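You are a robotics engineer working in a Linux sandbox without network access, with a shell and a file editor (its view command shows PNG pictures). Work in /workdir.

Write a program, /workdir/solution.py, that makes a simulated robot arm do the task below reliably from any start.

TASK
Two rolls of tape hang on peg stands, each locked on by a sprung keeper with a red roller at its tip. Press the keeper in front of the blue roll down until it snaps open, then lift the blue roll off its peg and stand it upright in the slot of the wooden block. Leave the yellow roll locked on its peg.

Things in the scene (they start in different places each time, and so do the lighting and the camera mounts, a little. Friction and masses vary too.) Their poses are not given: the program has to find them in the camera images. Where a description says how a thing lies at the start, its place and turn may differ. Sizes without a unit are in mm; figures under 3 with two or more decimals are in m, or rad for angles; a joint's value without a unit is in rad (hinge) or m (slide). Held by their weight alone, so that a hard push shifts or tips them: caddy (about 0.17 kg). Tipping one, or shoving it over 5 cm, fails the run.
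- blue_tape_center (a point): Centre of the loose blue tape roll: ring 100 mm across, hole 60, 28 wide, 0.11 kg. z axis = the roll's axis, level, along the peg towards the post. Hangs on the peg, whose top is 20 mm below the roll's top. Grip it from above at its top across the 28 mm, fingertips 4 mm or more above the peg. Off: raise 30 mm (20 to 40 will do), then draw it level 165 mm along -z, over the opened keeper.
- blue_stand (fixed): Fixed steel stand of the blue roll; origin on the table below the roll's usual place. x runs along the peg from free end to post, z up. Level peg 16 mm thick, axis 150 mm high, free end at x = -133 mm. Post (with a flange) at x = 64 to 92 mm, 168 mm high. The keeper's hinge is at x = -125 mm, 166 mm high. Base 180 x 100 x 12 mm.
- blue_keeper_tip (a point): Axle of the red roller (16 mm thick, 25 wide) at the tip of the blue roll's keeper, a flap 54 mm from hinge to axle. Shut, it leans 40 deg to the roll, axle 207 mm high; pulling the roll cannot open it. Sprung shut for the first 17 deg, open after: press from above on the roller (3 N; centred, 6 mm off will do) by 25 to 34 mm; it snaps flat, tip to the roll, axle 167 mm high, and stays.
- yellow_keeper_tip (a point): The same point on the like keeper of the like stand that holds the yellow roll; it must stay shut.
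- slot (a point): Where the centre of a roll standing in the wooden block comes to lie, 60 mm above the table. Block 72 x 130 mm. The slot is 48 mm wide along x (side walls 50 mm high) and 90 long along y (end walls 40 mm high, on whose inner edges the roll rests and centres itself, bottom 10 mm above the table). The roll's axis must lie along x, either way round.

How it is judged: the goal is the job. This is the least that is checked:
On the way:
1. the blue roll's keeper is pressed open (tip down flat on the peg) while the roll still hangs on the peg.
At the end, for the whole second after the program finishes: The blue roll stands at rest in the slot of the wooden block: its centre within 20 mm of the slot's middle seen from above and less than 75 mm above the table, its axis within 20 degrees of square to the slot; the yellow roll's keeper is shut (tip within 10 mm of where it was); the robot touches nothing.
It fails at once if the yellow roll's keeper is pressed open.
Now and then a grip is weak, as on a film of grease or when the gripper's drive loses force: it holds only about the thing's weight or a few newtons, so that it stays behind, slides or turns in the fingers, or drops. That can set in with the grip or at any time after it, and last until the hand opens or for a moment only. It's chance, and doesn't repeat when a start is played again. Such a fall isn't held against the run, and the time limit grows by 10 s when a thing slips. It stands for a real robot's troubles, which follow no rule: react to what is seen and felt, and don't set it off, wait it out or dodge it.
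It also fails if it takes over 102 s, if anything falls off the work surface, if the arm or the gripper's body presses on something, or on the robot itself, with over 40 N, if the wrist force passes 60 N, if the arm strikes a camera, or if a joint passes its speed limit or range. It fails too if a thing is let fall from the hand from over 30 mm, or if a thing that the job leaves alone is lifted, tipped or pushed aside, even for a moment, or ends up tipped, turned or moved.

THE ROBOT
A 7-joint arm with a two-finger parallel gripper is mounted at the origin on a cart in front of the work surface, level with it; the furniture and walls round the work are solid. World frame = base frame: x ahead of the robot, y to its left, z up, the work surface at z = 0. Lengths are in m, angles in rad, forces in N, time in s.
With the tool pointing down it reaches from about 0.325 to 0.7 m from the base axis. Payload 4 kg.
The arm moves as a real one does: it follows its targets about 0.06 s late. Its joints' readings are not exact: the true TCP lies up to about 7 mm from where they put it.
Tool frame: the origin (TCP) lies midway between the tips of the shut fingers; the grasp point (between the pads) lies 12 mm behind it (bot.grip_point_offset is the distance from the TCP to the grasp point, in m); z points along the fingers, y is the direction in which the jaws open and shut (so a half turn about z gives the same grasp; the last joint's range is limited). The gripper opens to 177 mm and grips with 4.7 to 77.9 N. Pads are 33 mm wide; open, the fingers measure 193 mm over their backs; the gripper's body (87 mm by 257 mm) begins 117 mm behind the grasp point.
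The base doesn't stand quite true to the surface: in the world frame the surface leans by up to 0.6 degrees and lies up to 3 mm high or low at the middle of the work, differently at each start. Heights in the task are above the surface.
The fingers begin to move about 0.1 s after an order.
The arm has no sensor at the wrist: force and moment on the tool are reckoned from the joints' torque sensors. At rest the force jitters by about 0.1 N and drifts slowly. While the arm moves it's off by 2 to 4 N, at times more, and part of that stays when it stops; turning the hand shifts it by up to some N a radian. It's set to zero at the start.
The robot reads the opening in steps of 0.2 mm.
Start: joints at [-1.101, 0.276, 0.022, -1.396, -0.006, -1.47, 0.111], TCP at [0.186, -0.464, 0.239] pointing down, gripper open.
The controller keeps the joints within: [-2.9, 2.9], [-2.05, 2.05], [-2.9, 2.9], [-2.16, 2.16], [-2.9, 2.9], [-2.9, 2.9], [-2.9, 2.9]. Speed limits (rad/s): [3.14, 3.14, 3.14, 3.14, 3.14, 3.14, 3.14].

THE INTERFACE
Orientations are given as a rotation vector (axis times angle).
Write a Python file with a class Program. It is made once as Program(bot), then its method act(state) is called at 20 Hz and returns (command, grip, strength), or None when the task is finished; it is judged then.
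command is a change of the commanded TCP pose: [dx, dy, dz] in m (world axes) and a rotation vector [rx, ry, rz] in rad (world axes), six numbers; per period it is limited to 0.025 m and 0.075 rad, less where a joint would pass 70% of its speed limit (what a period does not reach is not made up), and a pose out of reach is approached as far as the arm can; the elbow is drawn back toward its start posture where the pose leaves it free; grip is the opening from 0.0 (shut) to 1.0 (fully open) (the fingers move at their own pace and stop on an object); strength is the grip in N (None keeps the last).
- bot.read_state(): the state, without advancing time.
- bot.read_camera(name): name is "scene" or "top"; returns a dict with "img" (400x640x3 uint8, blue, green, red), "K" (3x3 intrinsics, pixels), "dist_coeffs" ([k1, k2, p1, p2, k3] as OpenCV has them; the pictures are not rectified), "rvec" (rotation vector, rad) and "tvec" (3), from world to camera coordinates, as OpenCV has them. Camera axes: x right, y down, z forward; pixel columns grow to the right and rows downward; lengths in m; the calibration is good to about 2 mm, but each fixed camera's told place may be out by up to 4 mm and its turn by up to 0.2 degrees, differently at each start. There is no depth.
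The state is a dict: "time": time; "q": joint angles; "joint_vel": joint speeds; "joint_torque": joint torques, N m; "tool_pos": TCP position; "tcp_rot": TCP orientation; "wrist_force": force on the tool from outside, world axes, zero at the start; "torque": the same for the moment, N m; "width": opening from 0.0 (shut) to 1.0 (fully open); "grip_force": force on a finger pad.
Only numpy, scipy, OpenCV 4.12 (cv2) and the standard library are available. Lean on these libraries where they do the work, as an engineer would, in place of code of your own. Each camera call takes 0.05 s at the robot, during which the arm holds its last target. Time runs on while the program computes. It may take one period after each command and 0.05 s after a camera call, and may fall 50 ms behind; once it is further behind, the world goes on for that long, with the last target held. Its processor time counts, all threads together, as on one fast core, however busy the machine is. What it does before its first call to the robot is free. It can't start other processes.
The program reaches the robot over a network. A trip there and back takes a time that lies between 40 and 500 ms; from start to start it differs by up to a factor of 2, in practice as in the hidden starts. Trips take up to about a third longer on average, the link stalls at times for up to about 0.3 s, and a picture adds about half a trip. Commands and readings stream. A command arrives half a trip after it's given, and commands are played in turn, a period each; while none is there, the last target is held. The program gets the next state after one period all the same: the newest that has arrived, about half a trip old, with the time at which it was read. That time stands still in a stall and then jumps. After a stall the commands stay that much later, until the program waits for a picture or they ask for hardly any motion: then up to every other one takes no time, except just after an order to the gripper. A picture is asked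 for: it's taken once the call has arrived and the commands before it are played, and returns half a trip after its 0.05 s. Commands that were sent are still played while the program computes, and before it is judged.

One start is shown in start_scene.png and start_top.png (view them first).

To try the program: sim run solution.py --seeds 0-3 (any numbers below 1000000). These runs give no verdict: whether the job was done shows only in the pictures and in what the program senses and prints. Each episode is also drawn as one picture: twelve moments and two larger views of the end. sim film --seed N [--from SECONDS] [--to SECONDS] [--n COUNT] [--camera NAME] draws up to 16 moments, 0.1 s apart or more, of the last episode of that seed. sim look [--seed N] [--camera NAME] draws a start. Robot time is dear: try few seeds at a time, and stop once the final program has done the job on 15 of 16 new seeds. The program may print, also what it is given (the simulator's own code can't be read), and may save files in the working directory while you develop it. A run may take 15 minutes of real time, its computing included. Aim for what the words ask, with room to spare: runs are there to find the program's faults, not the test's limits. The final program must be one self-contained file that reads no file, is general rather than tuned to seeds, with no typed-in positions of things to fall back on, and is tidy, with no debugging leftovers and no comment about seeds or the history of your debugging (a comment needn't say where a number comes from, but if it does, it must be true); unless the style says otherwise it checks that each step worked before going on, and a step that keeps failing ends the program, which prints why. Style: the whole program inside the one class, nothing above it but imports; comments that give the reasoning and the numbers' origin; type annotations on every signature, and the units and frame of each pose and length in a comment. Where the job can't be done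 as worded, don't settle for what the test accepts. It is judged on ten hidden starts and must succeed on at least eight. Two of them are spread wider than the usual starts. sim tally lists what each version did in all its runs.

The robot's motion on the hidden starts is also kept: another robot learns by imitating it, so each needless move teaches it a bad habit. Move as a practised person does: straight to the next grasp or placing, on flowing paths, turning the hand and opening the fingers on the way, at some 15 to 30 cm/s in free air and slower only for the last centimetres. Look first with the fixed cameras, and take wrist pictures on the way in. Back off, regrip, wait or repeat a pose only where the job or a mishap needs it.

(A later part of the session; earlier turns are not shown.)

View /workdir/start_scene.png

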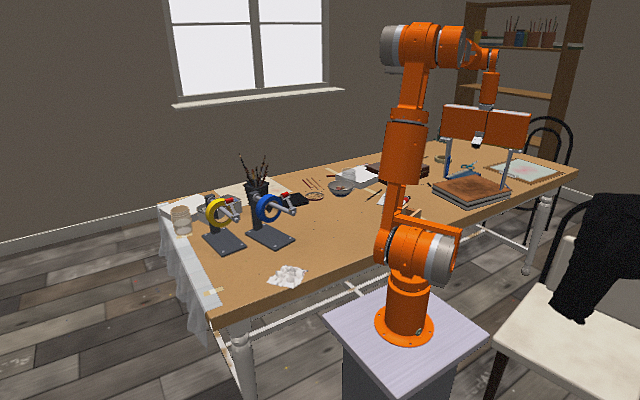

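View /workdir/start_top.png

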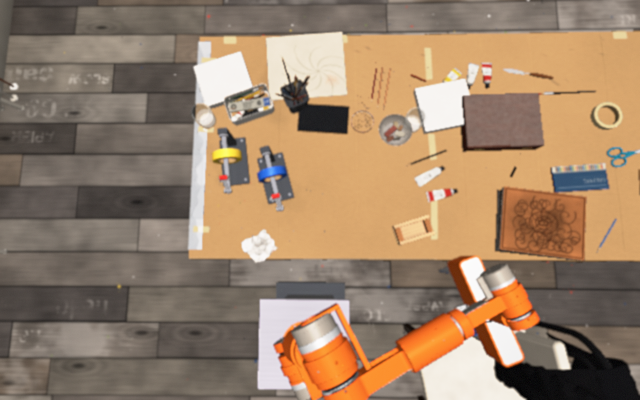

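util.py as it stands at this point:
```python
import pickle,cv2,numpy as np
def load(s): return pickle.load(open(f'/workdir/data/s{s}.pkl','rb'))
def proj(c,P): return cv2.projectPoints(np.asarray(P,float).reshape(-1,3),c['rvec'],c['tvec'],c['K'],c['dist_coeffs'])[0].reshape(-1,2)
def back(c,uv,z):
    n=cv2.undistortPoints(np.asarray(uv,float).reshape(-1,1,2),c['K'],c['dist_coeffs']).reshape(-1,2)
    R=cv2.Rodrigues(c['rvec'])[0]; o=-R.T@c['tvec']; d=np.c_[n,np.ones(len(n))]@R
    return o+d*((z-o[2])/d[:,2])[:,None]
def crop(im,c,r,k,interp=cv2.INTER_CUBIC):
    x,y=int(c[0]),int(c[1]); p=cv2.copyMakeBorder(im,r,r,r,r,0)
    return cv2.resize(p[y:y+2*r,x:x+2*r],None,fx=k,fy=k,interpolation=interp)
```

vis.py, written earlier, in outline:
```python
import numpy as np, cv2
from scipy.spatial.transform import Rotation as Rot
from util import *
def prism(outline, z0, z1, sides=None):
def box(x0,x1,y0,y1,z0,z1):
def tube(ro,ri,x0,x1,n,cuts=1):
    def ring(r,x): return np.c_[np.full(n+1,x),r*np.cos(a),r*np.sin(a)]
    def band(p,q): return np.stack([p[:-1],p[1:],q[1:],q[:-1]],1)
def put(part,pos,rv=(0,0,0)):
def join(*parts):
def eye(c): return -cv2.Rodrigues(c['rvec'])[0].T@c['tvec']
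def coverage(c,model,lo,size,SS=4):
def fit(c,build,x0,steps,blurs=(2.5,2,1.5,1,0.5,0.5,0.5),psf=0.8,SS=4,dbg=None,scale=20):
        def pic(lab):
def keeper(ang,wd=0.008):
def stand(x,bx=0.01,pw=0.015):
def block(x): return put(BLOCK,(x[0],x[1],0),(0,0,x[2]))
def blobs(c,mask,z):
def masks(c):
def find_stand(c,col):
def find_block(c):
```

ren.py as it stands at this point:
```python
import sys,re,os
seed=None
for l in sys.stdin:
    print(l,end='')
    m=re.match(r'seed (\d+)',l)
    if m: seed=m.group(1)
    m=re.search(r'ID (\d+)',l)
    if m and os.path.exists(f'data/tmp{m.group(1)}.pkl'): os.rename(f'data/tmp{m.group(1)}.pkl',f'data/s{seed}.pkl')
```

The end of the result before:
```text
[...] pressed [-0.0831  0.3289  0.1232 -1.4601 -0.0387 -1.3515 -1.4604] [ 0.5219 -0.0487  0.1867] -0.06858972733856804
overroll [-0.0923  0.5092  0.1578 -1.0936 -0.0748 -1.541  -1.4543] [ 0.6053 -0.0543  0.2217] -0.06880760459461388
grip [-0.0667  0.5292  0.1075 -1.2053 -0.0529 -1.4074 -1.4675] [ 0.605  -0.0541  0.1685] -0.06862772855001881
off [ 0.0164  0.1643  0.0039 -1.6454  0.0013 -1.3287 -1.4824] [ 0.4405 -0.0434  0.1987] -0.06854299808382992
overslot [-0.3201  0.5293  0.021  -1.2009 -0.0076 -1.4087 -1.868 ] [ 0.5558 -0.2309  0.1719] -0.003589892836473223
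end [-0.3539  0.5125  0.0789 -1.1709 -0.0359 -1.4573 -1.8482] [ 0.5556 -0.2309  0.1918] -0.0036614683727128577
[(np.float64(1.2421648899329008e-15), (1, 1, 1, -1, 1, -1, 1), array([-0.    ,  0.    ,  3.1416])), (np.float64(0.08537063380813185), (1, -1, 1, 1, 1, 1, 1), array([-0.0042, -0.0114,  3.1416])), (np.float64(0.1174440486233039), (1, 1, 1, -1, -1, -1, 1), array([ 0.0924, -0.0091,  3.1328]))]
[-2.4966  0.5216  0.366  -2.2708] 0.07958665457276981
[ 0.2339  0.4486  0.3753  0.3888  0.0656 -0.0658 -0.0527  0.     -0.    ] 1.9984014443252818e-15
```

```bash
cd /workdir; cat > solution.py <<'E'
from collections.abc import Callable, Generator, Sequence
from typing import Any

import cv2
import numpy as np
from scipy.spatial.transform import Rotation


class Program:
    """Open the blue roll's keeper, draw the roll off its peg and stand it in the slot."""

    Steps = Generator[np.ndarray, None, Any]
    Model = tuple[np.ndarray, np.ndarray]

    PERIOD = 0.05
    STROKE = 0.177
    UP = np.array([0.0, 0.0, 1.0])
    DOWN = Rotation.from_matrix([[0, 1, 0], [1, 0, 0], [0, 0, -1]])

    RADIUS = 0.050
    HANG_Z = 0.128
    ROLLER_TOP = 0.215
    SEAT_Z = 0.062
    BITE = 0.0135
    GRIP = 18.0
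    JAWS = 0.052
    FAST = 0.28
    TURN = 1.1
    CELL = 0.004
    CORNER = np.array([-0.1, -0.9])
    GRID = (450, 275)

    def __init__(self, bot: Any) -> None:
        cv2.setNumThreads(1)
        self.bot = bot
        self.script = self.job()
        self.state: dict = {}
        self.pose = np.zeros(6)
        self.opening = self.STROKE
        self.marks: list[tuple[dict, dict]] = []
        self.rise = 0.0
        self.ring = self.tube(self.RADIUS, 0.030, -0.014, 0.014, 24)

    def act(self, state: dict) -> tuple[np.ndarray, float, float] | None:
        self.state = state
        try:
            target = next(self.script)
        except StopIteration:
            return None
        except RuntimeError as error:
            print(f"Stopped: {error}")
            return None
        turn = self.rotation(target) * self.rotation(self.pose).inv()
        command = np.r_[target[:3] - self.pose[:3], turn.as_rotvec()]
        self.pose = target.copy()
        return command, self.opening / self.STROKE, self.GRIP

    # ------------------------------------------------------------------ the job

    def job(self) -> Steps:
        shot = self.look("top")
        self.pose = self.read_pose()
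        self.marks.append((shot, self.state))
        self.survey(shot)
        yield from self.open_keeper()
        along = self.stand[3]
        yield from self.take_from_peg(along)
        ok = yield from self.carry()
        print("carry", ok)
        yield from self.withdraw()

    def open_keeper(self) -> Steps:
        spot = self.on_stand(-0.087, self.ROLLER_TOP)
        yaw = self.pick_yaw(self.stand[2], [spot, self.on_stand(0, 0), self.on_stand(-0.18, 0)])
        self.opening = 0.0
        hover = np.r_[self.to_arm(spot) + 0.025 * self.UP, yaw, 0, 0]
        yield from self.move(self.route(hover, None))
        yield from self.hold(2)
        shot = self.look("top")
        self.pose = self.read_pose()
        self.marks.append((shot, self.state))
        self.sight_hand()
        touched = yield from self.press(self.to_arm(spot))
        print("touched", touched, self.rise)

    def press(self, top: np.ndarray) -> Steps:
        floor, speed, free_z, touched = top[2] - 0.030, 0.0, self.pose[2], False
        forces = []
        for _ in range(100):
            z, force = self.state["tool_pos"][2], self.state["wrist_force"][2]
            forces.append(force)
            if not touched and (self.state["grip_force"] > 0.2 or force - np.median(forces) > 3.5):
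                touched = True
                slack = min(0.001, (free_z - z) / 2)
                touch_z = np.clip(top[2], z + slack, free_z - slack)
                self.rise = touch_z - self.ROLLER_TOP
                floor = touch_z - 0.029
                self.sight_hand()
            free_z = z
            left = self.pose[2] - floor
            if left < 1e-4 and (touched or z < floor + 0.002):
                break
            speed = min(speed + 0.02, 0.05, np.sqrt(0.6 * max(left, 0)))
            target = self.pose.copy()
            target[:2] += 0.35 * (top[:2] - target[:2])
            target[2] -= min(speed * self.PERIOD, max(left, 0))
            yield target
        return touched

    def take_from_peg(self, along: float) -> Steps:
        grasp = np.r_[self.to_arm(self.on_stand(along, self.HANG_Z + self.RADIUS - self.BITE)), self.pose[3:]]
        over = self.shift(grasp, 0.035 * self.UP)
        self.opening = self.JAWS
        yield from self.move([(self.shift(self.pose, 0.015 * self.UP), 0.1), (over, 0.2), (grasp, 0.08)])
        self.opening = 0.0
        yield from self.hold(5)
        shot = self.look("scene")
        print("keeper open", self.keeper_open(shot))
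        for _ in range(15):
            if self.holding() and self.state["grip_force"] > 1:
                break
            yield self.pose
        self.pose = self.read_pose()

    def carry(self) -> Steps:
        grasp = self.pose.copy()
        lifted = self.shift(grasp, 0.031 * self.UP)
        clear = np.r_[self.to_arm(self.on_stand(-0.172, 0))[:2], lifted[2:]]
        yaw = self.pick_yaw(self.block[2], [self.block])
        seat = np.r_[self.to_arm(np.r_[self.block[:2], 0])[:2], grasp[2] - self.HANG_Z + self.SEAT_Z + 0.001, yaw, 0, 0]
        over = self.shift(seat, 0.068 * self.UP)
        held = self.put(self.ring, (0, 0, self.RADIUS - self.BITE), (0, 0, np.pi / 2))
        legs = [(lifted, 0.09), (clear, 0.18)] + self.route(over, held, clear)
        legs += [(self.shift(seat, 0.045 * self.UP), 0.1), (seat, 0.05)]
        rest = self.state["wrist_force"]
        stop = lambda: not self.holding() or np.linalg.norm(self.state["wrist_force"] - rest) > 14
        ok = yield from self.move(legs, stop)
        if ok:
            ok = yield from self.settle(stop)
        return ok

    def withdraw(self) -> Steps:
        self.opening = self.JAWS
        yield from self.hold(4)
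        up = self.shift(self.pose, 0.06 * self.UP)
        yield from self.move([(up, 0.15), (self.shift(up, np.array([0, -0.15, 0.06])), self.FAST)])
        self.look("top")

    # ------------------------------------------------------------------ motion

    def rotation(self, pose: np.ndarray) -> Rotation:
        return Rotation.from_euler("ZYX", pose[..., 3:]) * self.DOWN

    def read_pose(self) -> np.ndarray:
        angles = (Rotation.from_rotvec(self.state["tcp_rot"]) * self.DOWN.inv()).as_euler("ZYX")
        angles[0] += 2 * np.pi * np.round((self.pose[3] - angles[0]) / (2 * np.pi))
        return np.r_[self.state["tool_pos"], angles]

    @staticmethod
    def shift(pose: np.ndarray, by: np.ndarray) -> np.ndarray:
        return pose + np.r_[by, 0, 0, 0]

    def holding(self) -> bool:
        return self.state["width"] * self.STROKE > 0.02

    def pick_yaw(self, heading: float, places: Sequence[np.ndarray]) -> float:
        now = self.read_pose()
        bearings = np.array([np.arctan2(p[1], p[0]) for p in places]) - np.arctan2(now[1], now[0])
        yaws = heading + np.pi * (np.round((self.pose[3] - heading) / np.pi) + np.array([0, -1, 1]))
        worst = np.abs(self.state["q"][6] + bearings - (yaws[:, None] - now[3])).max(axis=1)
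        return yaws[np.argmin(np.abs(yaws - self.pose[3]) + 100 * (worst > 2.7))]

    def hold(self, periods: int) -> Steps:
        for _ in range(periods):
            yield self.pose

    def settle(self, stop: Callable[[], bool]) -> Steps:
        for _ in range(20):
            if stop():
                return False
            if np.linalg.norm(self.state["tool_pos"] - self.pose[:3]) < 0.002:
                break
            yield self.pose
        return True

    def move(self, legs: list[tuple[np.ndarray, float]], stop: Callable[[], bool] | None = None) -> Steps:
        poses = np.array([self.pose] + [pose for pose, _ in legs])
        steps = np.diff(poses, axis=0)
        spans = np.maximum(np.linalg.norm(steps[:, :3], axis=1) / [speed for _, speed in legs],
                           np.linalg.norm(steps[:, 3:], axis=1) / self.TURN)
        times = np.r_[0, np.cumsum(spans + 1e-6)]
        window = np.hanning(11)[1:-1]
        ticks = np.arange(2 - len(window), np.ceil(times[-1] / self.PERIOD) + len(window)) * self.PERIOD
        path = np.column_stack([np.convolve(np.interp(ticks, times, column), window / window.sum(), "valid")
                                for column in poses.T])
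        for pose in path:
            if stop is not None and stop():
                return False
            yield pose
        return True

    def route(self, goal: np.ndarray, held: Model | None, start: np.ndarray | None = None) -> list[tuple[np.ndarray, float]]:
        start = self.pose if start is None else start
        half = 0.008 + (0.014 if held is not None else 0.0)
        points = [[x, y, 0.0] for x in (-0.016, 0.016) for y in (-half, half)]
        points += [[x, y, -0.129] for x in (-0.045, 0, 0.045) for y in np.linspace(-0.128, 0.128, 9)]
        if held is not None:
            points += held[0][:24, :, :][:, [0, 3]].reshape(-1, 3).tolist()
        s = np.linspace(0, 1, 33)[:, None]
        line = start + s * (goal - start)
        hand = np.einsum("sij,pj->spi", self.rotation(line).as_matrix(), np.array(points))
        chord = goal[:2] - start[:2]
        side = np.array([-chord[1], chord[0]]) / (np.linalg.norm(chord) + 1e-9)
        nearest = min(0.325, np.linalg.norm(start[:2]), np.linalg.norm(goal[:2])) - 0.002
        best, best_cost = line, np.inf
        bends = np.linspace(-0.2, 0.2, 9)
        for first in bends:
            for second in bends:
                path = line.copy()
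                path[:, :2] += 3 * s * (1 - s) * (first * (1 - s) + second * s) * side
                run = np.r_[0, np.cumsum(np.linalg.norm(np.diff(path[:, :2], axis=0), axis=1) + 1e-9)]
                if run[-1] > best_cost or np.linalg.norm(path[:, :2], axis=1).min() < nearest:
                    continue
                cells = self.cell(path[:, None, :2] + hand[..., :2])
                need = (self.heights[cells[..., 1], cells[..., 0]] - hand[..., 2]).max(axis=1) + self.rise
                need += 0.02 + np.minimum(0.015, 0.2 * np.minimum(run, run[-1] - run))
                need[[0, -1]] = start[2], goal[2]
                knots = [0]
                while knots[-1] < len(run) - 1:
                    i = knots[-1]
                    knots.append(i + 1 + int(np.argmax((need[i + 1:] - need[i]) / (run[i + 1:] - run[i]))))
                path[:, 2] = np.interp(run, run[knots], need[knots])
                cost = np.linalg.norm(np.diff(path[:, :3], axis=0), axis=1).sum()
                if cost < best_cost:
                    best, best_cost = path, cost
        return [(pose, self.FAST) for pose in best[1:]]

    def cell(self, xy: np.ndarray) -> np.ndarray:
        return np.clip(np.rint((xy - self.CORNER) / self.CELL), 0, np.array(self.GRID[::-1]) - 1).astype(np.int32)

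    def height_map(self, model: Model) -> np.ndarray:
        heights = np.zeros(self.GRID, np.float32)
        tops = model[0][..., 2].max(axis=1)
        for i in np.argsort(tops):
            cv2.fillConvexPoly(heights, self.cell(model[0][i, :, :2]), float(tops[i]))
        return cv2.dilate(heights, cv2.getStructuringElement(cv2.MORPH_ELLIPSE, (11, 11)))

    # ------------------------------------------------------------------ hand-eye

    def sight_hand(self) -> None:
        self.offsets = []
        for shot, state in self.marks:
            offset = self.find_plate(shot, state)
            if offset is not None:
                self.offsets.append((np.arctan2(state["tool_pos"][1], state["tool_pos"][0]), *offset))
        self.offsets.sort()

    def to_arm(self, point: np.ndarray) -> np.ndarray:
        table = np.array(self.offsets or [(0, 0, 0)])
        bearing = np.arctan2(point[1], point[0])
        return point - [np.interp(bearing, table[:, 0], table[:, 1]), np.interp(bearing, table[:, 0], table[:, 2]), -self.rise]

    def find_plate(self, shot: dict, state: dict) -> np.ndarray | None:
        axes = Rotation.from_rotvec(state["tcp_rot"]).as_matrix()
        corner = state["tool_pos"] - self.rise * self.UP + axes @ [-0.060, -0.160, -0.245]
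        view = self.rectify(shot, corner, axes[:, :2] * 0.001, (121, 321)).astype(np.float32)
        pale = cv2.dilate((view.min(axis=2) > 130).astype(np.uint8), np.ones((7, 7)))
        down, across = np.gradient(cv2.GaussianBlur(view[..., 0] - view[..., 2], (0, 0), 1.2)) * pale
        found = []
        for slope, half in ((across[40:281].T, 23), (down[:, 45:76], 125)):
            rising, falling = slope.clip(0).mean(axis=1), (-slope).clip(0).mean(axis=1)
            middle = np.arange(-20, 21) + len(slope) // 2
            score = np.sqrt(rising[middle - half] * falling[middle + half])
            i = 1 + int(np.argmax(score[1:-1]))
            if score[i] < 3:
                return None
            found.append(i - 20 + 0.5 * (score[i - 1] - score[i + 1]) / (score[i - 1] - 2 * score[i] + score[i + 1]))
        return axes[:2, :2] @ found * 0.001

    # ------------------------------------------------------------------ finding things

    def look(self, camera: str) -> dict:
        shot = dict(self.bot.read_camera(camera))
        self.state = self.bot.read_state()
        shot["R"] = cv2.Rodrigues(shot["rvec"])[0]
        shot["eye"] = -shot["R"].T @ shot["tvec"]
        return shot

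    def survey(self, shot: dict) -> None:
        self.sight_hand()
        self.stand = self.fit(shot, self.stand_model, self.find_stand(shot, "blue"), [0.0015, 0.0015, 0.015, 0.0015])[0]
        self.other = self.fit(shot, self.stand_model, self.find_stand(shot, "yellow"), [0.0015, 0.0015, 0.015, 0.0015], (2, 1, 1))[0]
        self.block = self.fit(shot, self.block_model, self.find_block(shot), [0.0015, 0.0015, 0.025], (1.5, 1, 0.5, 0.5, 0.5))[0]
        self.heights = self.height_map(self.join(self.stand_model(self.stand), self.stand_model(self.other), self.block_model(self.block)))

    def on_stand(self, along: float, height: float) -> np.ndarray:
        x, y, yaw = self.stand[:3]
        return np.array([x + along * np.cos(yaw), y + along * np.sin(yaw), height])

    @staticmethod
    def colour_mask(shot: dict, colour: str) -> np.ndarray:
        hue, sat, val = cv2.split(cv2.cvtColor(shot["img"], cv2.COLOR_BGR2HSV))
        if colour == "blue":
            return (hue > 100) & (hue < 125) & (sat > 100) & (val > 50)
        if colour == "yellow":
            return (hue > 22) & (hue < 35) & (sat > 120) & (val > 110)
        return ((hue < 6) | (hue > 172)) & (sat > 130) & (val > 100)

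    def blobs(self, shot: dict, colour: str, height: float) -> list[tuple[np.ndarray, float]]:
        _, _, stats, centres = cv2.connectedComponentsWithStats(self.colour_mask(shot, colour).astype(np.uint8))
        pixel = (shot["eye"][2] - height) / shot["K"][0, 0]
        return [(self.unproject(shot, centre, height), area * pixel ** 2)
                for centre, area in zip(centres[1:], stats[1:, cv2.CC_STAT_AREA]) if area >= 8]

    def find_stand(self, shot: dict, colour: str) -> np.ndarray:
        rollers = self.blobs(shot, "red", 0.21)
        pairs = [(abs(np.linalg.norm((roll - tip)[:2]) - 0.09) / 0.02 + 2 * abs(np.log(roll_area / 27e-4))
                  + abs(np.log(tip_area / 3.2e-4)), roll[:2], tip[:2])
                 for roll, roll_area in self.blobs(shot, colour, 0.145) for tip, tip_area in rollers]
        if not pairs or min(pair[0] for pair in pairs) > 4:
            raise RuntimeError(f"no {colour} roll with a red roller before it in the top picture")
        _, roll, tip = min(pairs, key=lambda pair: pair[0])
        gap = np.linalg.norm(roll - tip)
        axis = (roll - tip) / gap
        return np.r_[tip + 0.09 * axis, np.arctan2(axis[1], axis[0]), gap - 0.09]

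    def find_block(self, shot: dict) -> np.ndarray:
        view = self.rectify(shot, np.r_[self.CORNER, 0.04], np.eye(3)[:, :2] * self.CELL, self.GRID[::-1])
        tint = np.log(view + np.float32(10)) - np.log(cv2.medianBlur(view, 61) + np.float32(10))
        redder, darker = tint[..., 2] - tint[..., 1], -0.25 * tint[..., 1]
        cue, energy = redder + darker, redder ** 2 + darker ** 2
        u, v = np.meshgrid(*[np.arange(-20, 21) * self.CELL] * 2)
        yaws = np.radians(np.arange(-90, 90, 15))
        scores = []
        for yaw in yaws:
            x, y = np.abs(u * np.cos(yaw) + v * np.sin(yaw)), np.abs(v * np.cos(yaw) - u * np.sin(yaw))
            pattern = ((x < 0.024) & (y < 0.065)) * np.where(y > 0.045, 1, -0.3).astype(np.float32)
            pattern = cv2.GaussianBlur(pattern, (0, 0), 0.8)
            spread = cv2.filter2D(energy, -1, ((x < 0.04) & (y < 0.07)).astype(np.float32))
            scores.append(cv2.filter2D(cue, -1, pattern) / np.sqrt(2 * (pattern ** 2).sum() * (spread + 0.3)))
        k, row, column = np.unravel_index(np.argmax(scores), np.shape(scores))
        self.dbg = np.array(scores)
        return np.r_[self.CORNER + self.CELL * np.array([column, row]), yaws[k]]

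    def keeper_open(self, shot: dict) -> bool:
        red = np.argwhere(self.colour_mask(shot, "red"))[:, ::-1]
        flat, shut = (np.sum(np.linalg.norm(red - self.project(shot, spot), axis=1) < 6)
                      for spot in (self.on_stand(-0.071, 0.167), self.on_stand(-0.090, 0.207)))
        print(flat, shut)
        return shut < max(5, 2 * flat)

    # ------------------------------------------------------------------ cameras

    @staticmethod
    def project(shot: dict, points: np.ndarray) -> np.ndarray:
        return cv2.projectPoints(points.reshape(-1, 3), shot["rvec"], shot["tvec"], shot["K"], shot["dist_coeffs"])[0].reshape(-1, 2)

    @staticmethod
    def unproject(shot: dict, pixel: np.ndarray, height: float) -> np.ndarray:
        ray = shot["R"].T @ np.r_[cv2.undistortPoints(pixel.reshape(1, 1, 2), shot["K"], shot["dist_coeffs"]).ravel(), 1]
        return shot["eye"] + ray * (height - shot["eye"][2]) / ray[2]

    @staticmethod
    def rectify(shot: dict, corner: np.ndarray, axes: np.ndarray, size: tuple[int, int]) -> np.ndarray:
        to_camera = np.c_[shot["R"] @ axes, shot["R"] @ corner + shot["tvec"]]
        maps = cv2.initUndistortRectifyMap(shot["K"], shot["dist_coeffs"], np.linalg.inv(to_camera), np.eye(3), size, cv2.CV_32FC1)
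        return cv2.remap(shot["img"], *maps, cv2.INTER_CUBIC)

    def paint(self, shot: dict, model: Model, corner: np.ndarray, size: np.ndarray, fine: int) -> np.ndarray:
        quads, groups = model
        rays = quads.mean(axis=1) - shot["eye"]
        normals = np.cross(quads[:, 2] - quads[:, 0], quads[:, 3] - quads[:, 1])
        facing = np.flatnonzero((normals * rays).sum(axis=1) < 0)
        z = quads[facing, :, 2]
        facing = facing[np.argsort(z.max(axis=1) + 0.2 * z.mean(axis=1) - 0.05 * np.linalg.norm(rays[facing], axis=1))]
        pixels = (self.project(shot, quads[facing]) - corner + 0.5) * fine - 0.5
        labels = np.zeros(size[::-1] * fine, np.uint8)
        for quad, group in zip(np.rint(pixels * 16).astype(np.int32).reshape(-1, 4, 2), groups[facing].tolist()):
            cv2.fillConvexPoly(labels, quad, group + 1, cv2.LINE_8, 4)
        return labels

    def fit(self, shot: dict, build: Callable[[np.ndarray], Model], guess: np.ndarray, steps: Sequence[float],
            blurs: Sequence[float] = (2, 1.5, 1, 1, 0.5, 0.5, 0.5)) -> tuple[np.ndarray, float]:
        fine = 4
        x = np.array(guess, float)
        outline = self.project(shot, build(x)[0])
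        corner = np.maximum(outline.min(axis=0).astype(int) - 9, 0)
        size = np.minimum(outline.max(axis=0).astype(int) + 10, shot["img"].shape[1::-1]) - corner
        w, h = size
        photo = shot["img"][corner[1]:corner[1] + h, corner[0]:corner[0] + w].astype(np.float32)
        pixel = np.arange(h * fine)[:, None] // fine * w + np.arange(w * fine) // fine
        count = build(x)[1].max() + 2

        def blur(image: np.ndarray, sigma: float) -> np.ndarray:
            return cv2.GaussianBlur(image, (0, 0), sigma).reshape(h, w, -1)

        def draw(params: np.ndarray) -> np.ndarray:
            labels = self.paint(shot, build(params), corner, size, fine)
            image = cv2.resize(cv2.LUT(cv2.merge([labels] * 4), palette), (w, h), interpolation=cv2.INTER_AREA).astype(np.float32)
            return blur(image[..., :3] + image[..., 3:] / 255 * behind, soft)[near].ravel()

        for sigma in blurs:
            soft = np.hypot(0.8, sigma)
            labels = self.paint(shot, build(x), corner, size, fine)
            cover = np.bincount((pixel * count + labels).ravel(), minlength=w * h * count).reshape(h, w, count).astype(np.float32) / fine ** 2
            away = cv2.erode((cover[..., 0] > 0.99).astype(np.float32), np.ones((2 * int(sigma + 1.5) + 1,) * 2))[..., None]
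            near = away[..., 0] == 0
            behind = np.where(away > 0, photo, (blur(photo * away, 2 + sigma) + 1e-6 * photo) / (blur(away, 2 + sigma) + 1e-6))
            shares = blur(cover[..., 1:].copy(), soft)[near]
            seen = blur(photo, sigma)[near]
            wanted = seen - blur(cover[..., :1] * behind, soft)[near]
            average = shares.T @ seen / (shares.sum(axis=0)[:, None] + 1e-6)
            weight = np.ones(len(seen), np.float32)
            for _ in range(2):
                weighted = shares.T * weight
                colours = np.linalg.solve(weighted @ shares + 0.1 * np.eye(count - 1), weighted @ wanted + 0.1 * average)
                residual = wanted - shares @ colours
                weight = 1 / (1 + (residual ** 2).mean(axis=1) / 20 ** 2)
            palette = np.zeros((1, 256, 4), np.uint8)
            palette[0, 0, 3], palette[0, 1:count, :3] = 255, np.clip(colours, 0, 255)
            root = np.sqrt(np.repeat(weight, 3))
            slopes = np.column_stack([(draw(x + d) - draw(x - d)) / 2 for d in np.diag(steps)])
            change = np.linalg.lstsq(slopes * root[:, None], residual.ravel() * root, rcond=1e-3)[0]
            x += np.clip(1.3 * change, -3, 3) * steps
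        return x, float(np.sqrt((residual ** 2).mean()))

    # ------------------------------------------------------------------ shapes

    @staticmethod
    def box(x0: float, x1: float, y0: float, y1: float, z0: float, z1: float) -> Model:
        corners = np.array([[x, y, z] for z in (z0, z1) for x, y in ((x0, y0), (x1, y0), (x1, y1), (x0, y1))])
        return corners[[[4, 5, 6, 7], [0, 1, 5, 4], [1, 2, 6, 5], [2, 3, 7, 6], [3, 0, 4, 7]]], np.arange(5)

    @staticmethod
    def tube(outer: float, inner: float, x0: float, x1: float, sides: int) -> Model:
        angles = np.linspace(0, 2 * np.pi, sides + 1)
        rims = [np.c_[np.full(sides + 1, x), r * np.cos(angles), r * np.sin(angles)]
                for r, x in ((outer, x0), (outer, x1), (inner, x1), (inner, x0), (outer, x0))]
        quads = [np.stack([a[:-1], a[1:], b[1:], b[:-1]], axis=1) for a, b in zip(rims, rims[1:])]
        sector = np.arange(sides) * 8 // sides
        return np.concatenate(quads), np.r_[sector, np.full(sides, 8), 10 + sector // 2, np.full(sides, 9)]

    @staticmethod
    def put(model: Model, place: Sequence[float], turn: Sequence[float] = (0, 0, 0)) -> Model:
        return model[0] @ cv2.Rodrigues(np.array(turn, float))[0].T + place, model[1]

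    @staticmethod
    def join(*parts: Model) -> Model:
        firsts = np.cumsum([0] + [groups.max() + 1 for _, groups in parts])
        return np.concatenate([quads for quads, _ in parts]), np.concatenate([g + first for (_, g), first in zip(parts, firsts)])

    def stand_model(self, x: np.ndarray) -> Model:
        if not hasattr(self, "frame"):
            roller = self.put(self.tube(0.008, 0, -0.0125, 0.0125, 8), (0.054, 0, 0), (0, 0, np.pi / 2))
            keeper = self.join(self.box(0, 0.046, -0.008, 0.008, -0.003, 0.003), roller)
            self.frame = self.join(self.box(-0.08, 0.10, -0.05, 0.05, 0, 0.012), self.box(0.068, 0.092, -0.014, 0.014, 0.012, 0.168),
                                   self.put(self.tube(0.008, 0, -0.133, 0.068, 8), (0, 0, 0.15)),
                                   self.box(-0.133, -0.117, -0.012, 0.012, 0.14, 0.17),
                                   self.put(keeper, (-0.125, 0, 0.166), (0, -np.arcsin(41 / 54), 0)))
        return self.put(self.join(self.frame, self.put(self.ring, (x[3], 0, self.HANG_Z))), (x[0], x[1], 0), (0, 0, x[2]))

    def block_model(self, x: np.ndarray) -> Model:
        walls = self.join(self.box(-0.024, 0.024, -0.045, 0.045, 0, 0.008),
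                          self.box(-0.024, 0.024, 0.045, 0.065, 0, 0.04), self.box(-0.024, 0.024, -0.065, -0.045, 0, 0.04),
                          self.box(0.024, 0.036, -0.065, 0.065, 0, 0.05), self.box(-0.036, -0.024, -0.065, 0.065, 0, 0.05))
        return self.put(walls, (x[0], x[1], 0), (0, 0, x[2]))
E
cat > off1.py <<'E'
from util import *
import time, solution
np.set_printoptions(precision=1,suppress=True,linewidth=200)
class Bot:
    def __init__(s,d): s.d=d
    def read_camera(s,n): return s.d[n]
    def read_state(s): return s.d['state']
if __name__=='__main__':
  for s in range(16):
    d=load(s); p=solution.Program(Bot(d)); t=time.process_time(); p.act(d['state']); t=time.process_time()-t
    b2=p.dbg.max(0); i,j=np.unravel_index(b2.argmax(),b2.shape); m=b2.max(); b2[max(i-12,0):i+12,max(j-12,0):j+12]=0
    sh=p.look('top'); x2,r=p.fit(sh,p.stand_model,p.stand,[.0015,.0015,.015,.0015],(.5,)*5); b,_=p.fit(sh,p.block_model,p.block,[.0015,.0015,.025],(.5,)*5)
    print(s,'%.2f'%t,p.stand*1000,(x2-p.stand)*1000,round(r,1),p.other*1000,p.block*1000,(b-p.block)*1000,'%.2f %.2f'%(m,b2.max()),np.array(p.offsets)[:,1:]*1000)
E
export OMP_NUM_THREADS=1 OPENBLAS_NUM_THREADS=1; python3 off1.py
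```

```text
0 0.47 [ 605.4  120.8 -160.4    2.7] [-0.   0.2 -0.3  0.1] 9.5 [605.9 -46.2  65.5  -2.7] [ 451.8 -340.3 -381. ] [-0.  -0.1 -1.2] 0.68 0.52 [[-2.7  2.1]]
1 0.47 [ 552.8 -103.7  419.5   -2.2] [-0.1 -0.1 -1.2  0.1] 8.4 [583.6 275.  208.2   2.2] [ 361.8 -304.8  190.8] [ 0.1 -0.6  4.3] 0.83 0.53 [[-6.4  6.7]]
2 0.45 [565.2 314.1 -26.4   1.2] [ 0.2  0.9  1.1 -0.2] 13.6 [629.5   1.5  32.9   1.5] [ 433.4 -211.6 -123.6] [ 0.  -0.2 -0.4] 0.67 0.55 [[-2.1  2.3]]
3 0.38 [600.4  84.4 250.3  -2.7] [-0.   0.   0.3 -0. ] 11.2 [ 556.3  248.5 -155.5   -0.1] [ 391.9 -173.2 -397.8] [-0.   0.   0.7] 0.60 0.52 [[-4. -2.]]
4 0.40 [648.1 264.9 206.9   1.2] [-0.6  0.1  0.5  0.6] 9.1 [ 622.7  -16.9 -141.     2.6] [ 519.3 -317.8  151.7] [ 0.9 -5.8  2.4] 0.70 0.52 [[-7.6  7.2]]
5 0.40 [ 521.6   20.2 -193.8    3.1] [ 0.   0.1 -0.4  0. ] 9.9 [ 599.6  208.6 -403.1    3.4] [ 409.4 -320.3   47.2] [ 0.  -0.9  2. ] 0.74 0.54 [[-5.2  3.5]]
6 0.42 [ 642.6  168.1 -193.7   -1.5] [-0.   0.1 -0.2  0. ] 7.8 [638.2 -27.8 131.5   3.3] [ 553.1 -275.   108.4] [ 0.1 -0.8  0.3] 0.65 0.51 [[-3.9  1.1]]
7 0.40 [523.3 -52.9  79.5  -1. ] [-0.   0.   0.2  0.1] 11.0 [617.9 222.6 383.2  -0.3] [ 427.3 -298.6 -225.4] [-0.1 -0.6 -0.3] 0.77 0.53 [[-4.9  0.8]]
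8 0.45 [493.  177.9  -2.1   0.1] [-0.1  0.2 -0.4  0.1] 10.6 [ 641.2  -16.1 -140.    -0.4] [ 383.8 -177.3  328.9] [ 0.4 -0.5  2. ] 0.83 0.53 [[-5.  -1.5]]
9 0.46 [649.5 103.4 -50.    0.9] [-0.1  0.2 -1.1  0.1] 11.1 [616.6 248.6  20.5   3.1] [ 477.2 -285.8 -178.9] [-0.3 -1.1  0.4] 0.66 0.52 [[-1.7  2.3]]
10 0.43 [ 671.7  143.5 -530.9    3.7] [ 0.2  0.4 -1.   0. ] 6.9 [592.3 -70.1  42.3   2.1] [ 425.9 -381.3 -219.5] [-0.2 -1.1 -1.1] 0.76 0.54 [[-4.   3.7]]
11 0.44 [ 582.8  164.4 -621.3   -0.4] [0.3 0.6 0.9 0. ] 8.7 [605.6 -17.4  35.2  -1.7] [ 445.1 -244.4  387.6] [ 0.5 -1.1  1.1] 0.76 0.52 [[-8.8  0.9]]
12 0.43 [ 538.5 -128.  -106.     1.5] [-0.  -0.   0.2  0. ] 12.0 [ 634.2  292.2 -290.2   -1.7] [ 427.3 -334.7  137.2] [ 0.5 -3.3 -3.8] 0.73 0.52 [[-5.4  5.5]]
13 0.40 [ 597.9  -76.9 -294.8    3.2] [0.  0.1 0.  0. ] 9.7 [ 652.8  225.9 -426.5   -0.4] [ 431.4 -266.4 -197. ] [-0.1 -0.9 -1.8] 0.77 0.51 [[0.4 2.9]]
14 0.38 [612.5 -51.  -56.2  -0.6] [ 0.1  0.   0.1 -0.1] 14.0 [645.7 248.3 -52.5   1.2] [ 561.9 -227.   -30.8] [-0.  -1.   1.9] 0.75 0.54 [[-5.2  5.1]]
15 0.44 [652.4 188.5 -54.    3. ] [-0.2  0.3 -0.2  0.2] 9.3 [ 603.6  -63.3 -286.3    2.8] [ 403.6 -247.7 -138.5] [-0.  -0.6  0.1] 0.65 0.51 [[-2.9  2.4]]
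```

```bash
cd /workdir; python3 - <<'E'
s=open('solution.py').read()
a=s.index("            x, y = np.abs(u * np.cos(yaw)"); b=s.index("        k, row, column")
s=s[:a]+'''            x, y = u * np.cos(yaw) + v * np.sin(yaw), v * np.cos(yaw) - u * np.sin(yaw)
            half = ((np.abs(x) < 0.024) & (y > 0) & (y < 0.065)) * np.where(y > 0.045, 1, -0.4).astype(np.float32)
            half = cv2.GaussianBlur(half, (0, 0), 0.8)
            match = np.minimum(cv2.filter2D(cue, -1, half), cv2.filter2D(cue, -1, cv2.flip(half, -1)))
            spread = cv2.filter2D(energy, -1, ((np.abs(x) < 0.04) & (np.abs(y) < 0.07)).astype(np.float32))
            scores.append(match / np.sqrt((half ** 2).sum() * (spread + 0.3)))
'''+s[b:]
a=s.index("            for _ in range(2):\n                weighted"); b=s.index("        return x, float(np.sqrt")
s=s[:a]+'''            for _ in range(2):
                weighted = shares.T * weight
                inverse = np.linalg.inv(weighted @ shares + 0.1 * np.eye(count - 1))
                colours = inverse @ (weighted @ wanted + 0.1 * average)
                residual = wanted - shares @ colours
                weight = 1 / (1 + (residual ** 2).mean(axis=1) / 20 ** 2)
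            palette = np.zeros((1, 256, 4), np.uint8)
            palette[0, 0, 3], palette[0, 1:count, :3] = 255, np.clip(colours, 0, 255)
            slopes = [(draw(x + d) - draw(x - d)) / 2 for d in np.diag(steps)]
            slopes = np.column_stack([(slope - shares @ (inverse @ (weighted @ slope))).ravel() for slope in slopes])
            root = np.sqrt(np.repeat(weight, 3))
            change = np.linalg.lstsq(slopes * root[:, None], residual.ravel() * root, rcond=1e-3)[0]
            x += np.clip(1.2 * change, -3, 3) * steps
'''+s[b:]
s=s.replace("soft)[near].ravel()","soft)[near]").replace("(1.5, 1, 0.5, 0.5, 0.5))[0]","(2, 1.5, 1, 1, 0.5, 0.5, 0.5, 0.5))[0]")
open('solution.py','w').write(s)
E
export OMP_NUM_THREADS=1 OPENBLAS_NUM_THREADS=1; python3 off1.py
```

```text
0 0.54 [ 605.2  121.  -160.8    2.9] [ 0.  -0.   0.2 -0. ] 9.4 [605.8 -46.2  65.   -2.5] [ 451.8 -340.4 -380.5] [-0.1  0.  -1.4] 0.64 0.54 [[-2.7  2.1]]
1 0.51 [ 552.6 -103.7  418.8   -2. ] [-0.   0.1 -0.7  0. ] 8.4 [582.5 275.3 207.8   3.3] [ 363.3 -311.   199.1] [ 0.  -0.5  2.4] 0.82 0.53 [[-6.4  6.7]]
2 0.55 [565.4 315.2 -25.3   0.9] [ 0.  -0.1  0.  -0. ] 13.6 [629.9   1.4  33.5   1.2] [ 433.4 -211.8 -123.7] [-0.   0.1 -0.1] 0.68 0.56 [[-2.1  2.3]]
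3 0.57 [600.2  84.4 250.9  -2.5] [ 0.1 -0.  -0.1 -0.1] 11.2 [ 554.9  245.5 -154.     0.4] [ 391.8 -173.2 -396.1] [ 0.1  0.1 -0.6] 0.64 0.52 [[-4. -2.]]
4 0.56 [647.2 264.8 208.8   2.2] [-0.   0.  -0.1  0. ] 9.2 [ 622.2  -16.8 -140.8    3.1] [ 520.2 -323.8  154.5] [-0.  -0.  -0.1] 0.66 0.54 [[-7.6  7.2]]
5 0.48 [ 521.3   20.2 -195.1    3.4] [ 0.  -0.   0.3 -0. ] 10.0 [ 598.7  207.7 -402.8    3.8] [ 409.4 -321.2   49.2] [ 0.  -0.   0.4] 0.73 0.51 [[-5.2  3.5]]
6 0.46 [ 642.4  168.1 -194.    -1.3] [-0.  -0.   0.1  0.1] 7.8 [637.7 -27.7 131.6   3.7] [ 553.2 -275.8  108.9] [ 0.  -0.  -0.6] 0.62 0.51 [[-3.9  1.1]]
7 0.48 [523.  -52.9  79.4  -0.7] [-0.  0. -0.  0.] 11.0 [617.8 222.8 383.1  -0.3] [ 427.1 -299.4 -225.9] [-0.  -0.   0.1] 0.71 0.53 [[-4.9  0.8]]
8 0.46 [492.7 178.   -3.5   0.4] [-0.   0.1 -1.4  0.1] 10.7 [ 640.2  -16.6 -140.5    0.4] [ 384.2 -177.7  329.2] [-0.  -0.   2.4] 0.78 0.52 [[-5.  -1.5]]
9 0.49 [649.2 103.5 -50.7   1.2] [ 0.  -0.  -0.2 -0. ] 11.1 [615.5 245.8  26.8   3.8] [ 476.9 -287.4 -178.1] [-0.1 -0.3  0.1] 0.59 0.51 [[-1.7  2.3]]
10 0.47 [ 671.7  144.  -532.     4. ] [ 0.  -0.   0.5 -0.1] 6.9 [591.9 -70.1  41.8   2.4] [ 425.8 -381.8 -220.9] [-0.4 -1.6 -0.6] 0.74 0.48 [[-4.   3.7]]
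11 0.47 [ 583.2  165.6 -620.5   -0.1] [ 0.3 -0.2  0.5 -0.3] 8.8 [606.  -17.5  34.7  -2.2] [ 445.7 -245.6  387.1] [-0.  -0.2  0.6] 0.72 0.52 [[-8.8  0.9]]
12 0.51 [ 538.4 -128.  -106.     1.6] [-0.1  0.   0.2  0.1] 12.0 [ 634.7  294.1 -289.9   -1.5] [ 427.7 -338.1  134.2] [-0.   0.   0.3] 0.68 0.50 [[-5.4  5.5]]
13 0.49 [ 597.9  -76.8 -295.1    3.2] [-0.1  0.  -0.1  0.1] 9.7 [ 651.   223.9 -424.2    0.2] [ 431.2 -267.4 -197.9] [-0.   0.  -0.4] 0.71 0.50 [[0.4 2.9]]
14 0.48 [612.6 -51.  -56.4  -0.7] [-0.  -0.  -0.1  0.1] 14.0 [645.9 248.1 -51.2   0.8] [ 561.8 -228.3  -27.8] [ 0.  -0.3 -1.1] 0.67 0.50 [[-5.2  5.1]]
15 0.49 [652.  188.8 -54.8   3.4] [-0.   0.  -0.3  0. ] 9.3 [ 603.3  -62.6 -286.     3.4] [ 403.6 -248.4 -138.4] [ 0. -0. -0.] 0.65 0.50 [[-2.9  2.4]]
```

```bash
cd /workdir; cat > off2.py <<'E'
from off1 import *
from vis import sheet
D=[]
for s in (9,6,3,1):
    d=load(s); p=solution.Program(Bot(d)); sh=p.look('top'); p.find_block(sh)
    view = p.rectify(sh, np.r_[p.CORNER, 0.04], np.eye(3)[:, :2] * p.CELL, p.GRID[::-1])
    tint = np.log(view + np.float32(10)) - np.log(cv2.medianBlur(view, 61) + np.float32(10))
    g=lambda a:cv2.cvtColor(np.clip(a,0,255).astype(np.uint8),8)
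    D+=[view,g(128+800*(tint[...,2]-tint[...,1])),g((p.dbg.max(0)-.3)*700)]
sheet(D,'pics/z.png',1.1,6)
E
python3 off2.py
```

View /workdir/pics/z.png

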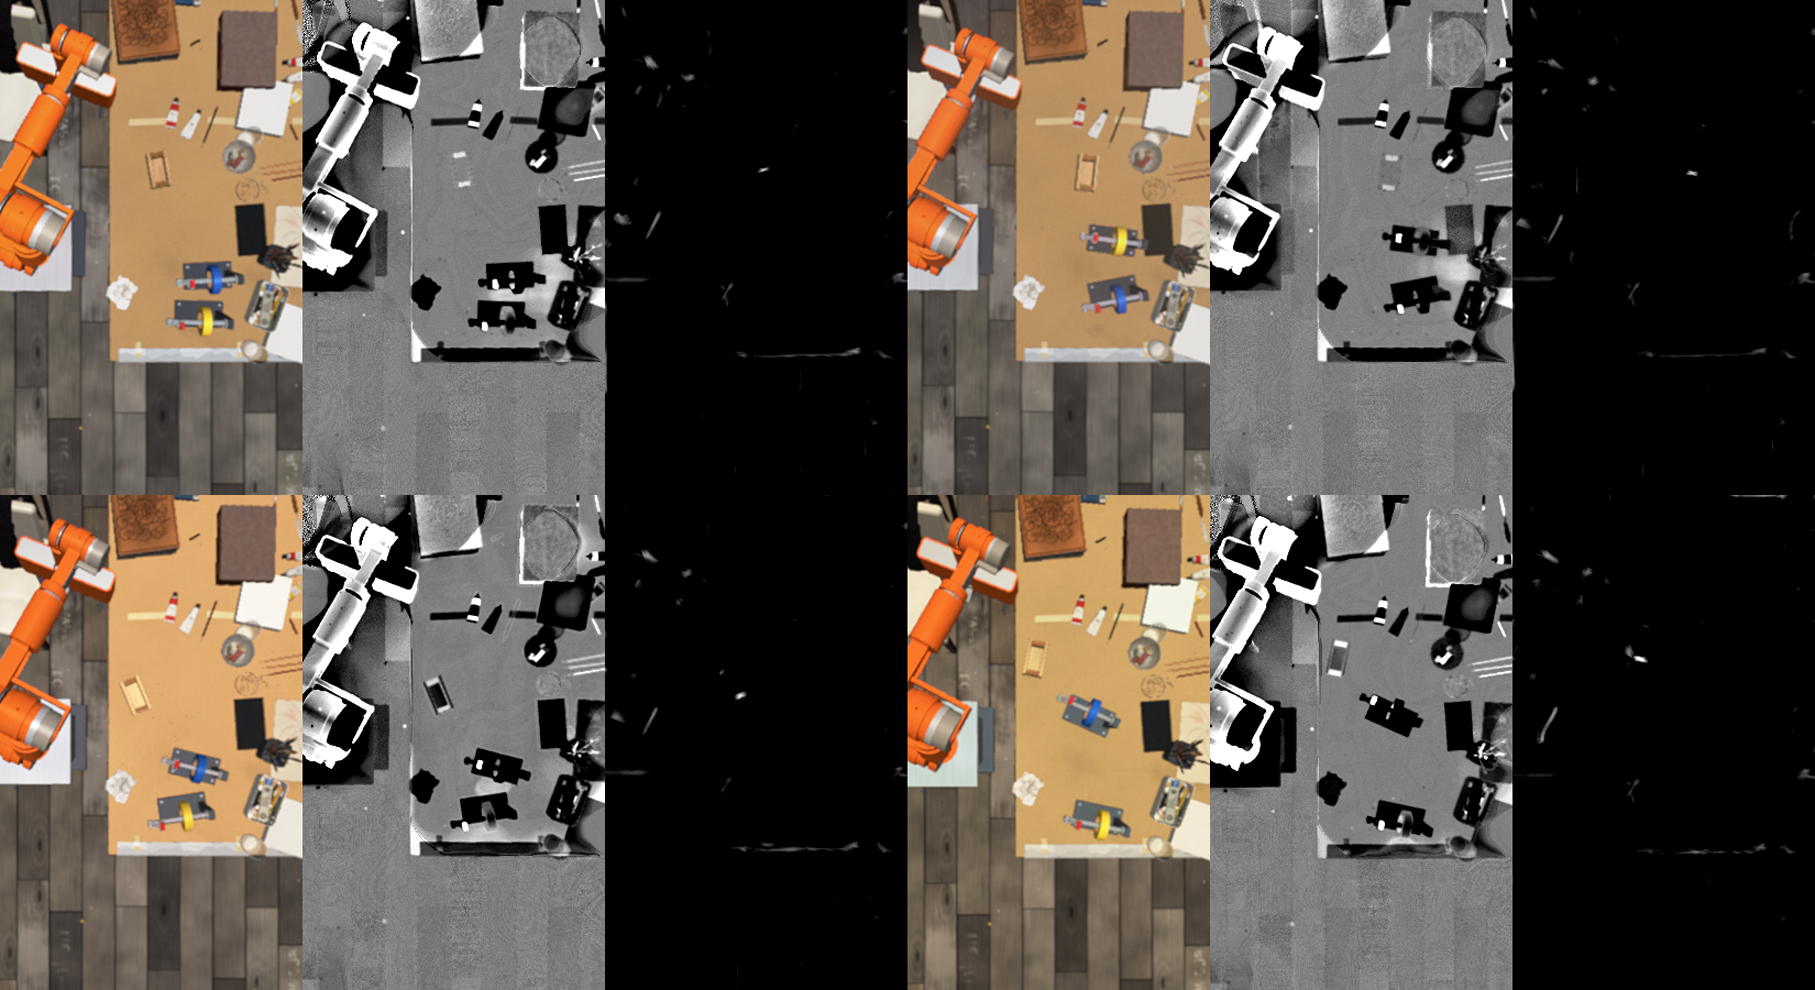

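```bash
cd /workdir; python3 - <<'E'
s=open('solution.py').read()
a=s.index("        view = self.rectify(shot, np.r_[self.CORNER"); b=s.index("        u, v = np.meshgrid")
s=s[:a]+'''        tint = self.tint(shot, 0.04)
        redder, darker = tint[..., 2] - tint[..., 1], -0.15 * tint[..., 1]
        cue, energy = np.clip(redder + darker, -0.1, 0.25), redder ** 2 + darker ** 2
'''+s[b:]
s=s.replace("    def find_block(",'''    def tint(self, shot: dict, height: float) -> np.ndarray:
        table = np.median(shot["img"][self.colour_mask(shot, "wood")], axis=0).astype(np.float32)
        view = self.rectify(shot, np.r_[self.CORNER, height], np.eye(3)[:, :2] * self.CELL, self.GRID[::-1])
        return np.log((view + np.float32(10)) / (table + 10))

    def find_block(''').replace('''        if colour == "yellow":''','''        if colour == "wood":
            return (hue > 10) & (hue < 26) & (sat > 60) & (sat < 170) & (val > 100)
        if colour == "yellow":''')
open('solution.py','w').write(s)
E
export OMP_NUM_THREADS=1 OPENBLAS_NUM_THREADS=1; python3 off1.py
cat > dev.py <<'E'
import pickle, numpy as np, time
ns={}; exec(open('/workdir/solution.py').read(),ns); Base=ns['Program']
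np.set_printoptions(precision=1,suppress=True,linewidth=200)
class Program(Base):
    def __init__(s,bot):
        super().__init__(bot); s.log=[]; s.shots=[]; s.key=None
    def phase(s):
        g=s.script; n=[]
        while g is not None and hasattr(g,'gi_code'): n.append(g.gi_code.co_name); g=g.gi_yieldfrom
        return '/'.join(n[1:])
    def look(s,c):
        sh=super().look(c); s.shots.append((c,sh,s.state,len(s.log)))
        if s.key is None: s.key=int(sh['img'].sum()); print('ID',s.key)
        return sh
    def save(s):
        pickle.dump(dict(log=s.log,shots=s.shots,**{k:getattr(s,k,None) for k in('stand','other','block','offsets','rise')}),open(f'/workdir/data/tmp{s.key}.pkl','wb'))
    def act(s,st):
        r=super().act(st); s.log.append((s.phase(),st,s.pose.copy(),s.opening))
        if r is None or (len(s.log)%40==0 and getattr(s,'often',False)): s.save()
        if r is None: print('offsets',np.array(s.offsets)[:,1:].ravel()*1000,'rise %.1f'%(s.rise*1000))
        return r
E
sed -i "s#f'data/s{seed}.pkl'#f'data/r{seed}.pkl'#" ren.py
sim run dev.py --seeds 4,11,14,8 | python3 ren.py
```

```text
0 0.53 [ 605.2  121.  -160.8    2.9] [ 0.  -0.   0.2 -0. ] 9.4 [605.8 -46.2  65.   -2.5] [ 451.8 -340.4 -380.6] [-0.   0.  -1.4] 0.62 0.30 [[-2.7  2.1]]
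1 0.47 [ 552.6 -103.7  418.8   -2. ] [-0.   0.1 -0.7  0. ] 8.4 [582.5 275.3 207.8   3.3] [ 363.3 -311.   199.1] [ 0.  -0.5  2.4] 0.53 0.36 [[-6.4  6.7]]
2 0.48 [565.4 315.2 -25.3   0.9] [ 0.  -0.1  0.  -0. ] 13.6 [629.9   1.4  33.5   1.2] [ 433.4 -211.8 -123.7] [-0.   0.1 -0.1] 0.57 0.33 [[-2.1  2.3]]
3 0.49 [600.2  84.4 250.9  -2.5] [ 0.1 -0.  -0.1 -0.1] 11.2 [ 554.9  245.5 -154.     0.4] [ 391.8 -173.2 -396.1] [ 0.1  0.1 -0.6] 0.42 0.28 [[-4. -2.]]
4 0.49 [647.2 264.8 208.8   2.2] [-0.   0.  -0.1  0. ] 9.2 [ 622.2  -16.8 -140.8    3.1] [ 520.2 -323.8  154.5] [-0.  -0.  -0.1] 0.63 0.32 [[-7.6  7.2]]
5 0.52 [ 521.3   20.2 -195.1    3.4] [ 0.  -0.   0.3 -0. ] 10.0 [ 598.7  207.7 -402.8    3.8] [ 409.4 -321.2   49.2] [ 0.  -0.   0.4] 0.67 0.34 [[-5.2  3.5]]
6 0.51 [ 642.4  168.1 -194.    -1.3] [-0.  -0.   0.1  0.1] 7.8 [637.7 -27.7 131.6   3.7] [ 553.2 -275.8  108.3] [-0.   0.   0.4] 0.60 0.31 [[-3.9  1.1]]
7 0.50 [523.  -52.9  79.4  -0.7] [-0.  0. -0.  0.] 11.0 [617.8 222.8 383.1  -0.3] [ 427.1 -299.4 -225.9] [-0.  -0.   0.1] 0.70 0.33 [[-4.9  0.8]]
8 0.51 [492.7 178.   -3.5   0.4] [-0.   0.1 -1.4  0.1] 10.7 [ 640.2  -16.6 -140.5    0.4] [ 384.2 -177.7  329.2] [-0.  -0.   2.4] 0.72 0.30 [[-5.  -1.5]]
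9 0.47 [649.2 103.5 -50.7   1.2] [ 0.  -0.  -0.2 -0. ] 11.1 [615.5 245.8  26.8   3.8] [ 476.8 -287.4 -177.6] [-0.1 -0.3 -0.4] 0.57 0.31 [[-1.7  2.3]]
10 0.48 [ 671.7  144.  -532.     4. ] [ 0.  -0.   0.5 -0.1] 6.9 [591.9 -70.1  41.8   2.4] [ 425.8 -381.8 -220.9] [-0.4 -1.6 -0.6] 0.70 0.45 [[-4.   3.7]]
11 0.50 [ 583.2  165.6 -620.5   -0.1] [ 0.3 -0.2  0.5 -0.3] 8.8 [606.  -17.5  34.7  -2.2] [ 445.7 -245.6  387.1] [-0.  -0.2  0.6] 0.69 0.32 [[-8.8  0.9]]
12 0.52 [ 538.4 -128.  -106.     1.6] [-0.1  0.   0.2  0.1] 12.0 [ 634.7  294.1 -289.9   -1.5] [ 427.7 -338.1  134.2] [-0.   0.   0.3] 0.66 0.31 [[-5.4  5.5]]
13 0.52 [ 597.9  -76.8 -295.1    3.2] [-0.1  0.  -0.1  0.1] 9.7 [ 651.   223.9 -424.2    0.2] [ 431.2 -267.4 -198.2] [-0.   0.  -0.3] 0.69 0.30 [[0.4 2.9]]
14 0.52 [612.6 -51.  -56.4  -0.7] [-0.  -0.  -0.1  0.1] 14.0 [645.9 248.1 -51.2   0.8] [ 561.9 -228.6  -28.4] [-0.1 -0.4  0.3] 0.66 0.41 [[-5.2  5.1]]
15 0.54 [652.  188.8 -54.8   3.4] [-0.   0.  -0.3  0. ] 9.3 [ 603.3  -62.6 -286.     3.4] [ 403.6 -248.4 -138.4] [ 0. -0. -0.] 0.62 0.35 [[-2.9  2.4]]
seed 4: ran (18.27 s, 0.42 s of it while the program computed)
  peaks (forces smoothed over 0.04 s; joint_speed as a share of its limit): {'wrist_N': 7.42, 'joint_speed': 0.38}
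  printed:
    ID 88419339
    touched True 0.001895365722519332
    17 19
    keeper open True
    carry True
    offsets [-7.8  6.3 -2.2 -5.9] rise 1.9
seed 11: ran (18.41 s, 0.46 s of it while the program computed)
  peaks (forces smoothed over 0.04 s; joint_speed as a share of its limit): {'wrist_N': 9.57, 'joint_speed': 0.42}
  printed:
    ID 89347888
    touched True -0.0026815390848696496
    28 9
    keeper open True
    carry True
    offsets [-8.4  2.2 -6.6 -6.5] rise -2.7
seed 14: ran (16.2 s, 0.42 s of it while the program computed)
  peaks (forces smoothed over 0.04 s; joint_speed as a share of its limit): {'wrist_N': 4.15, 'joint_speed': 0.29}
  printed:
    ID 96748599
    touched True 0.0
    20 16
    keeper open True
    carry True
    offsets [-5.2  5.1 -4.6  4.1] rise 0.0
seed 8: ran (16.82 s, 0.43 s of it while the program computed)
  peaks (forces smoothed over 0.04 s; joint_speed as a share of its limit): {'wrist_N': 8.45, 'joint_speed': 0.35}
  printed:
    ID 90330579
    touched True 0.000913657551388114
    19 24
    keeper open True
    carry True
    offsets [-5.1 -1.9 -5.3 -2.3] rise 0.9
seed 4 drawn, picture: /workdir/pics/film_21_4.png
seed 8 drawn, picture: /workdir/pics/film_21_8.png
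seed 11 drawn, picture: /workdir/pics/film_21_11.png
seed 14 drawn, picture: /workdir/pics/film_21_14.png
4 run
```

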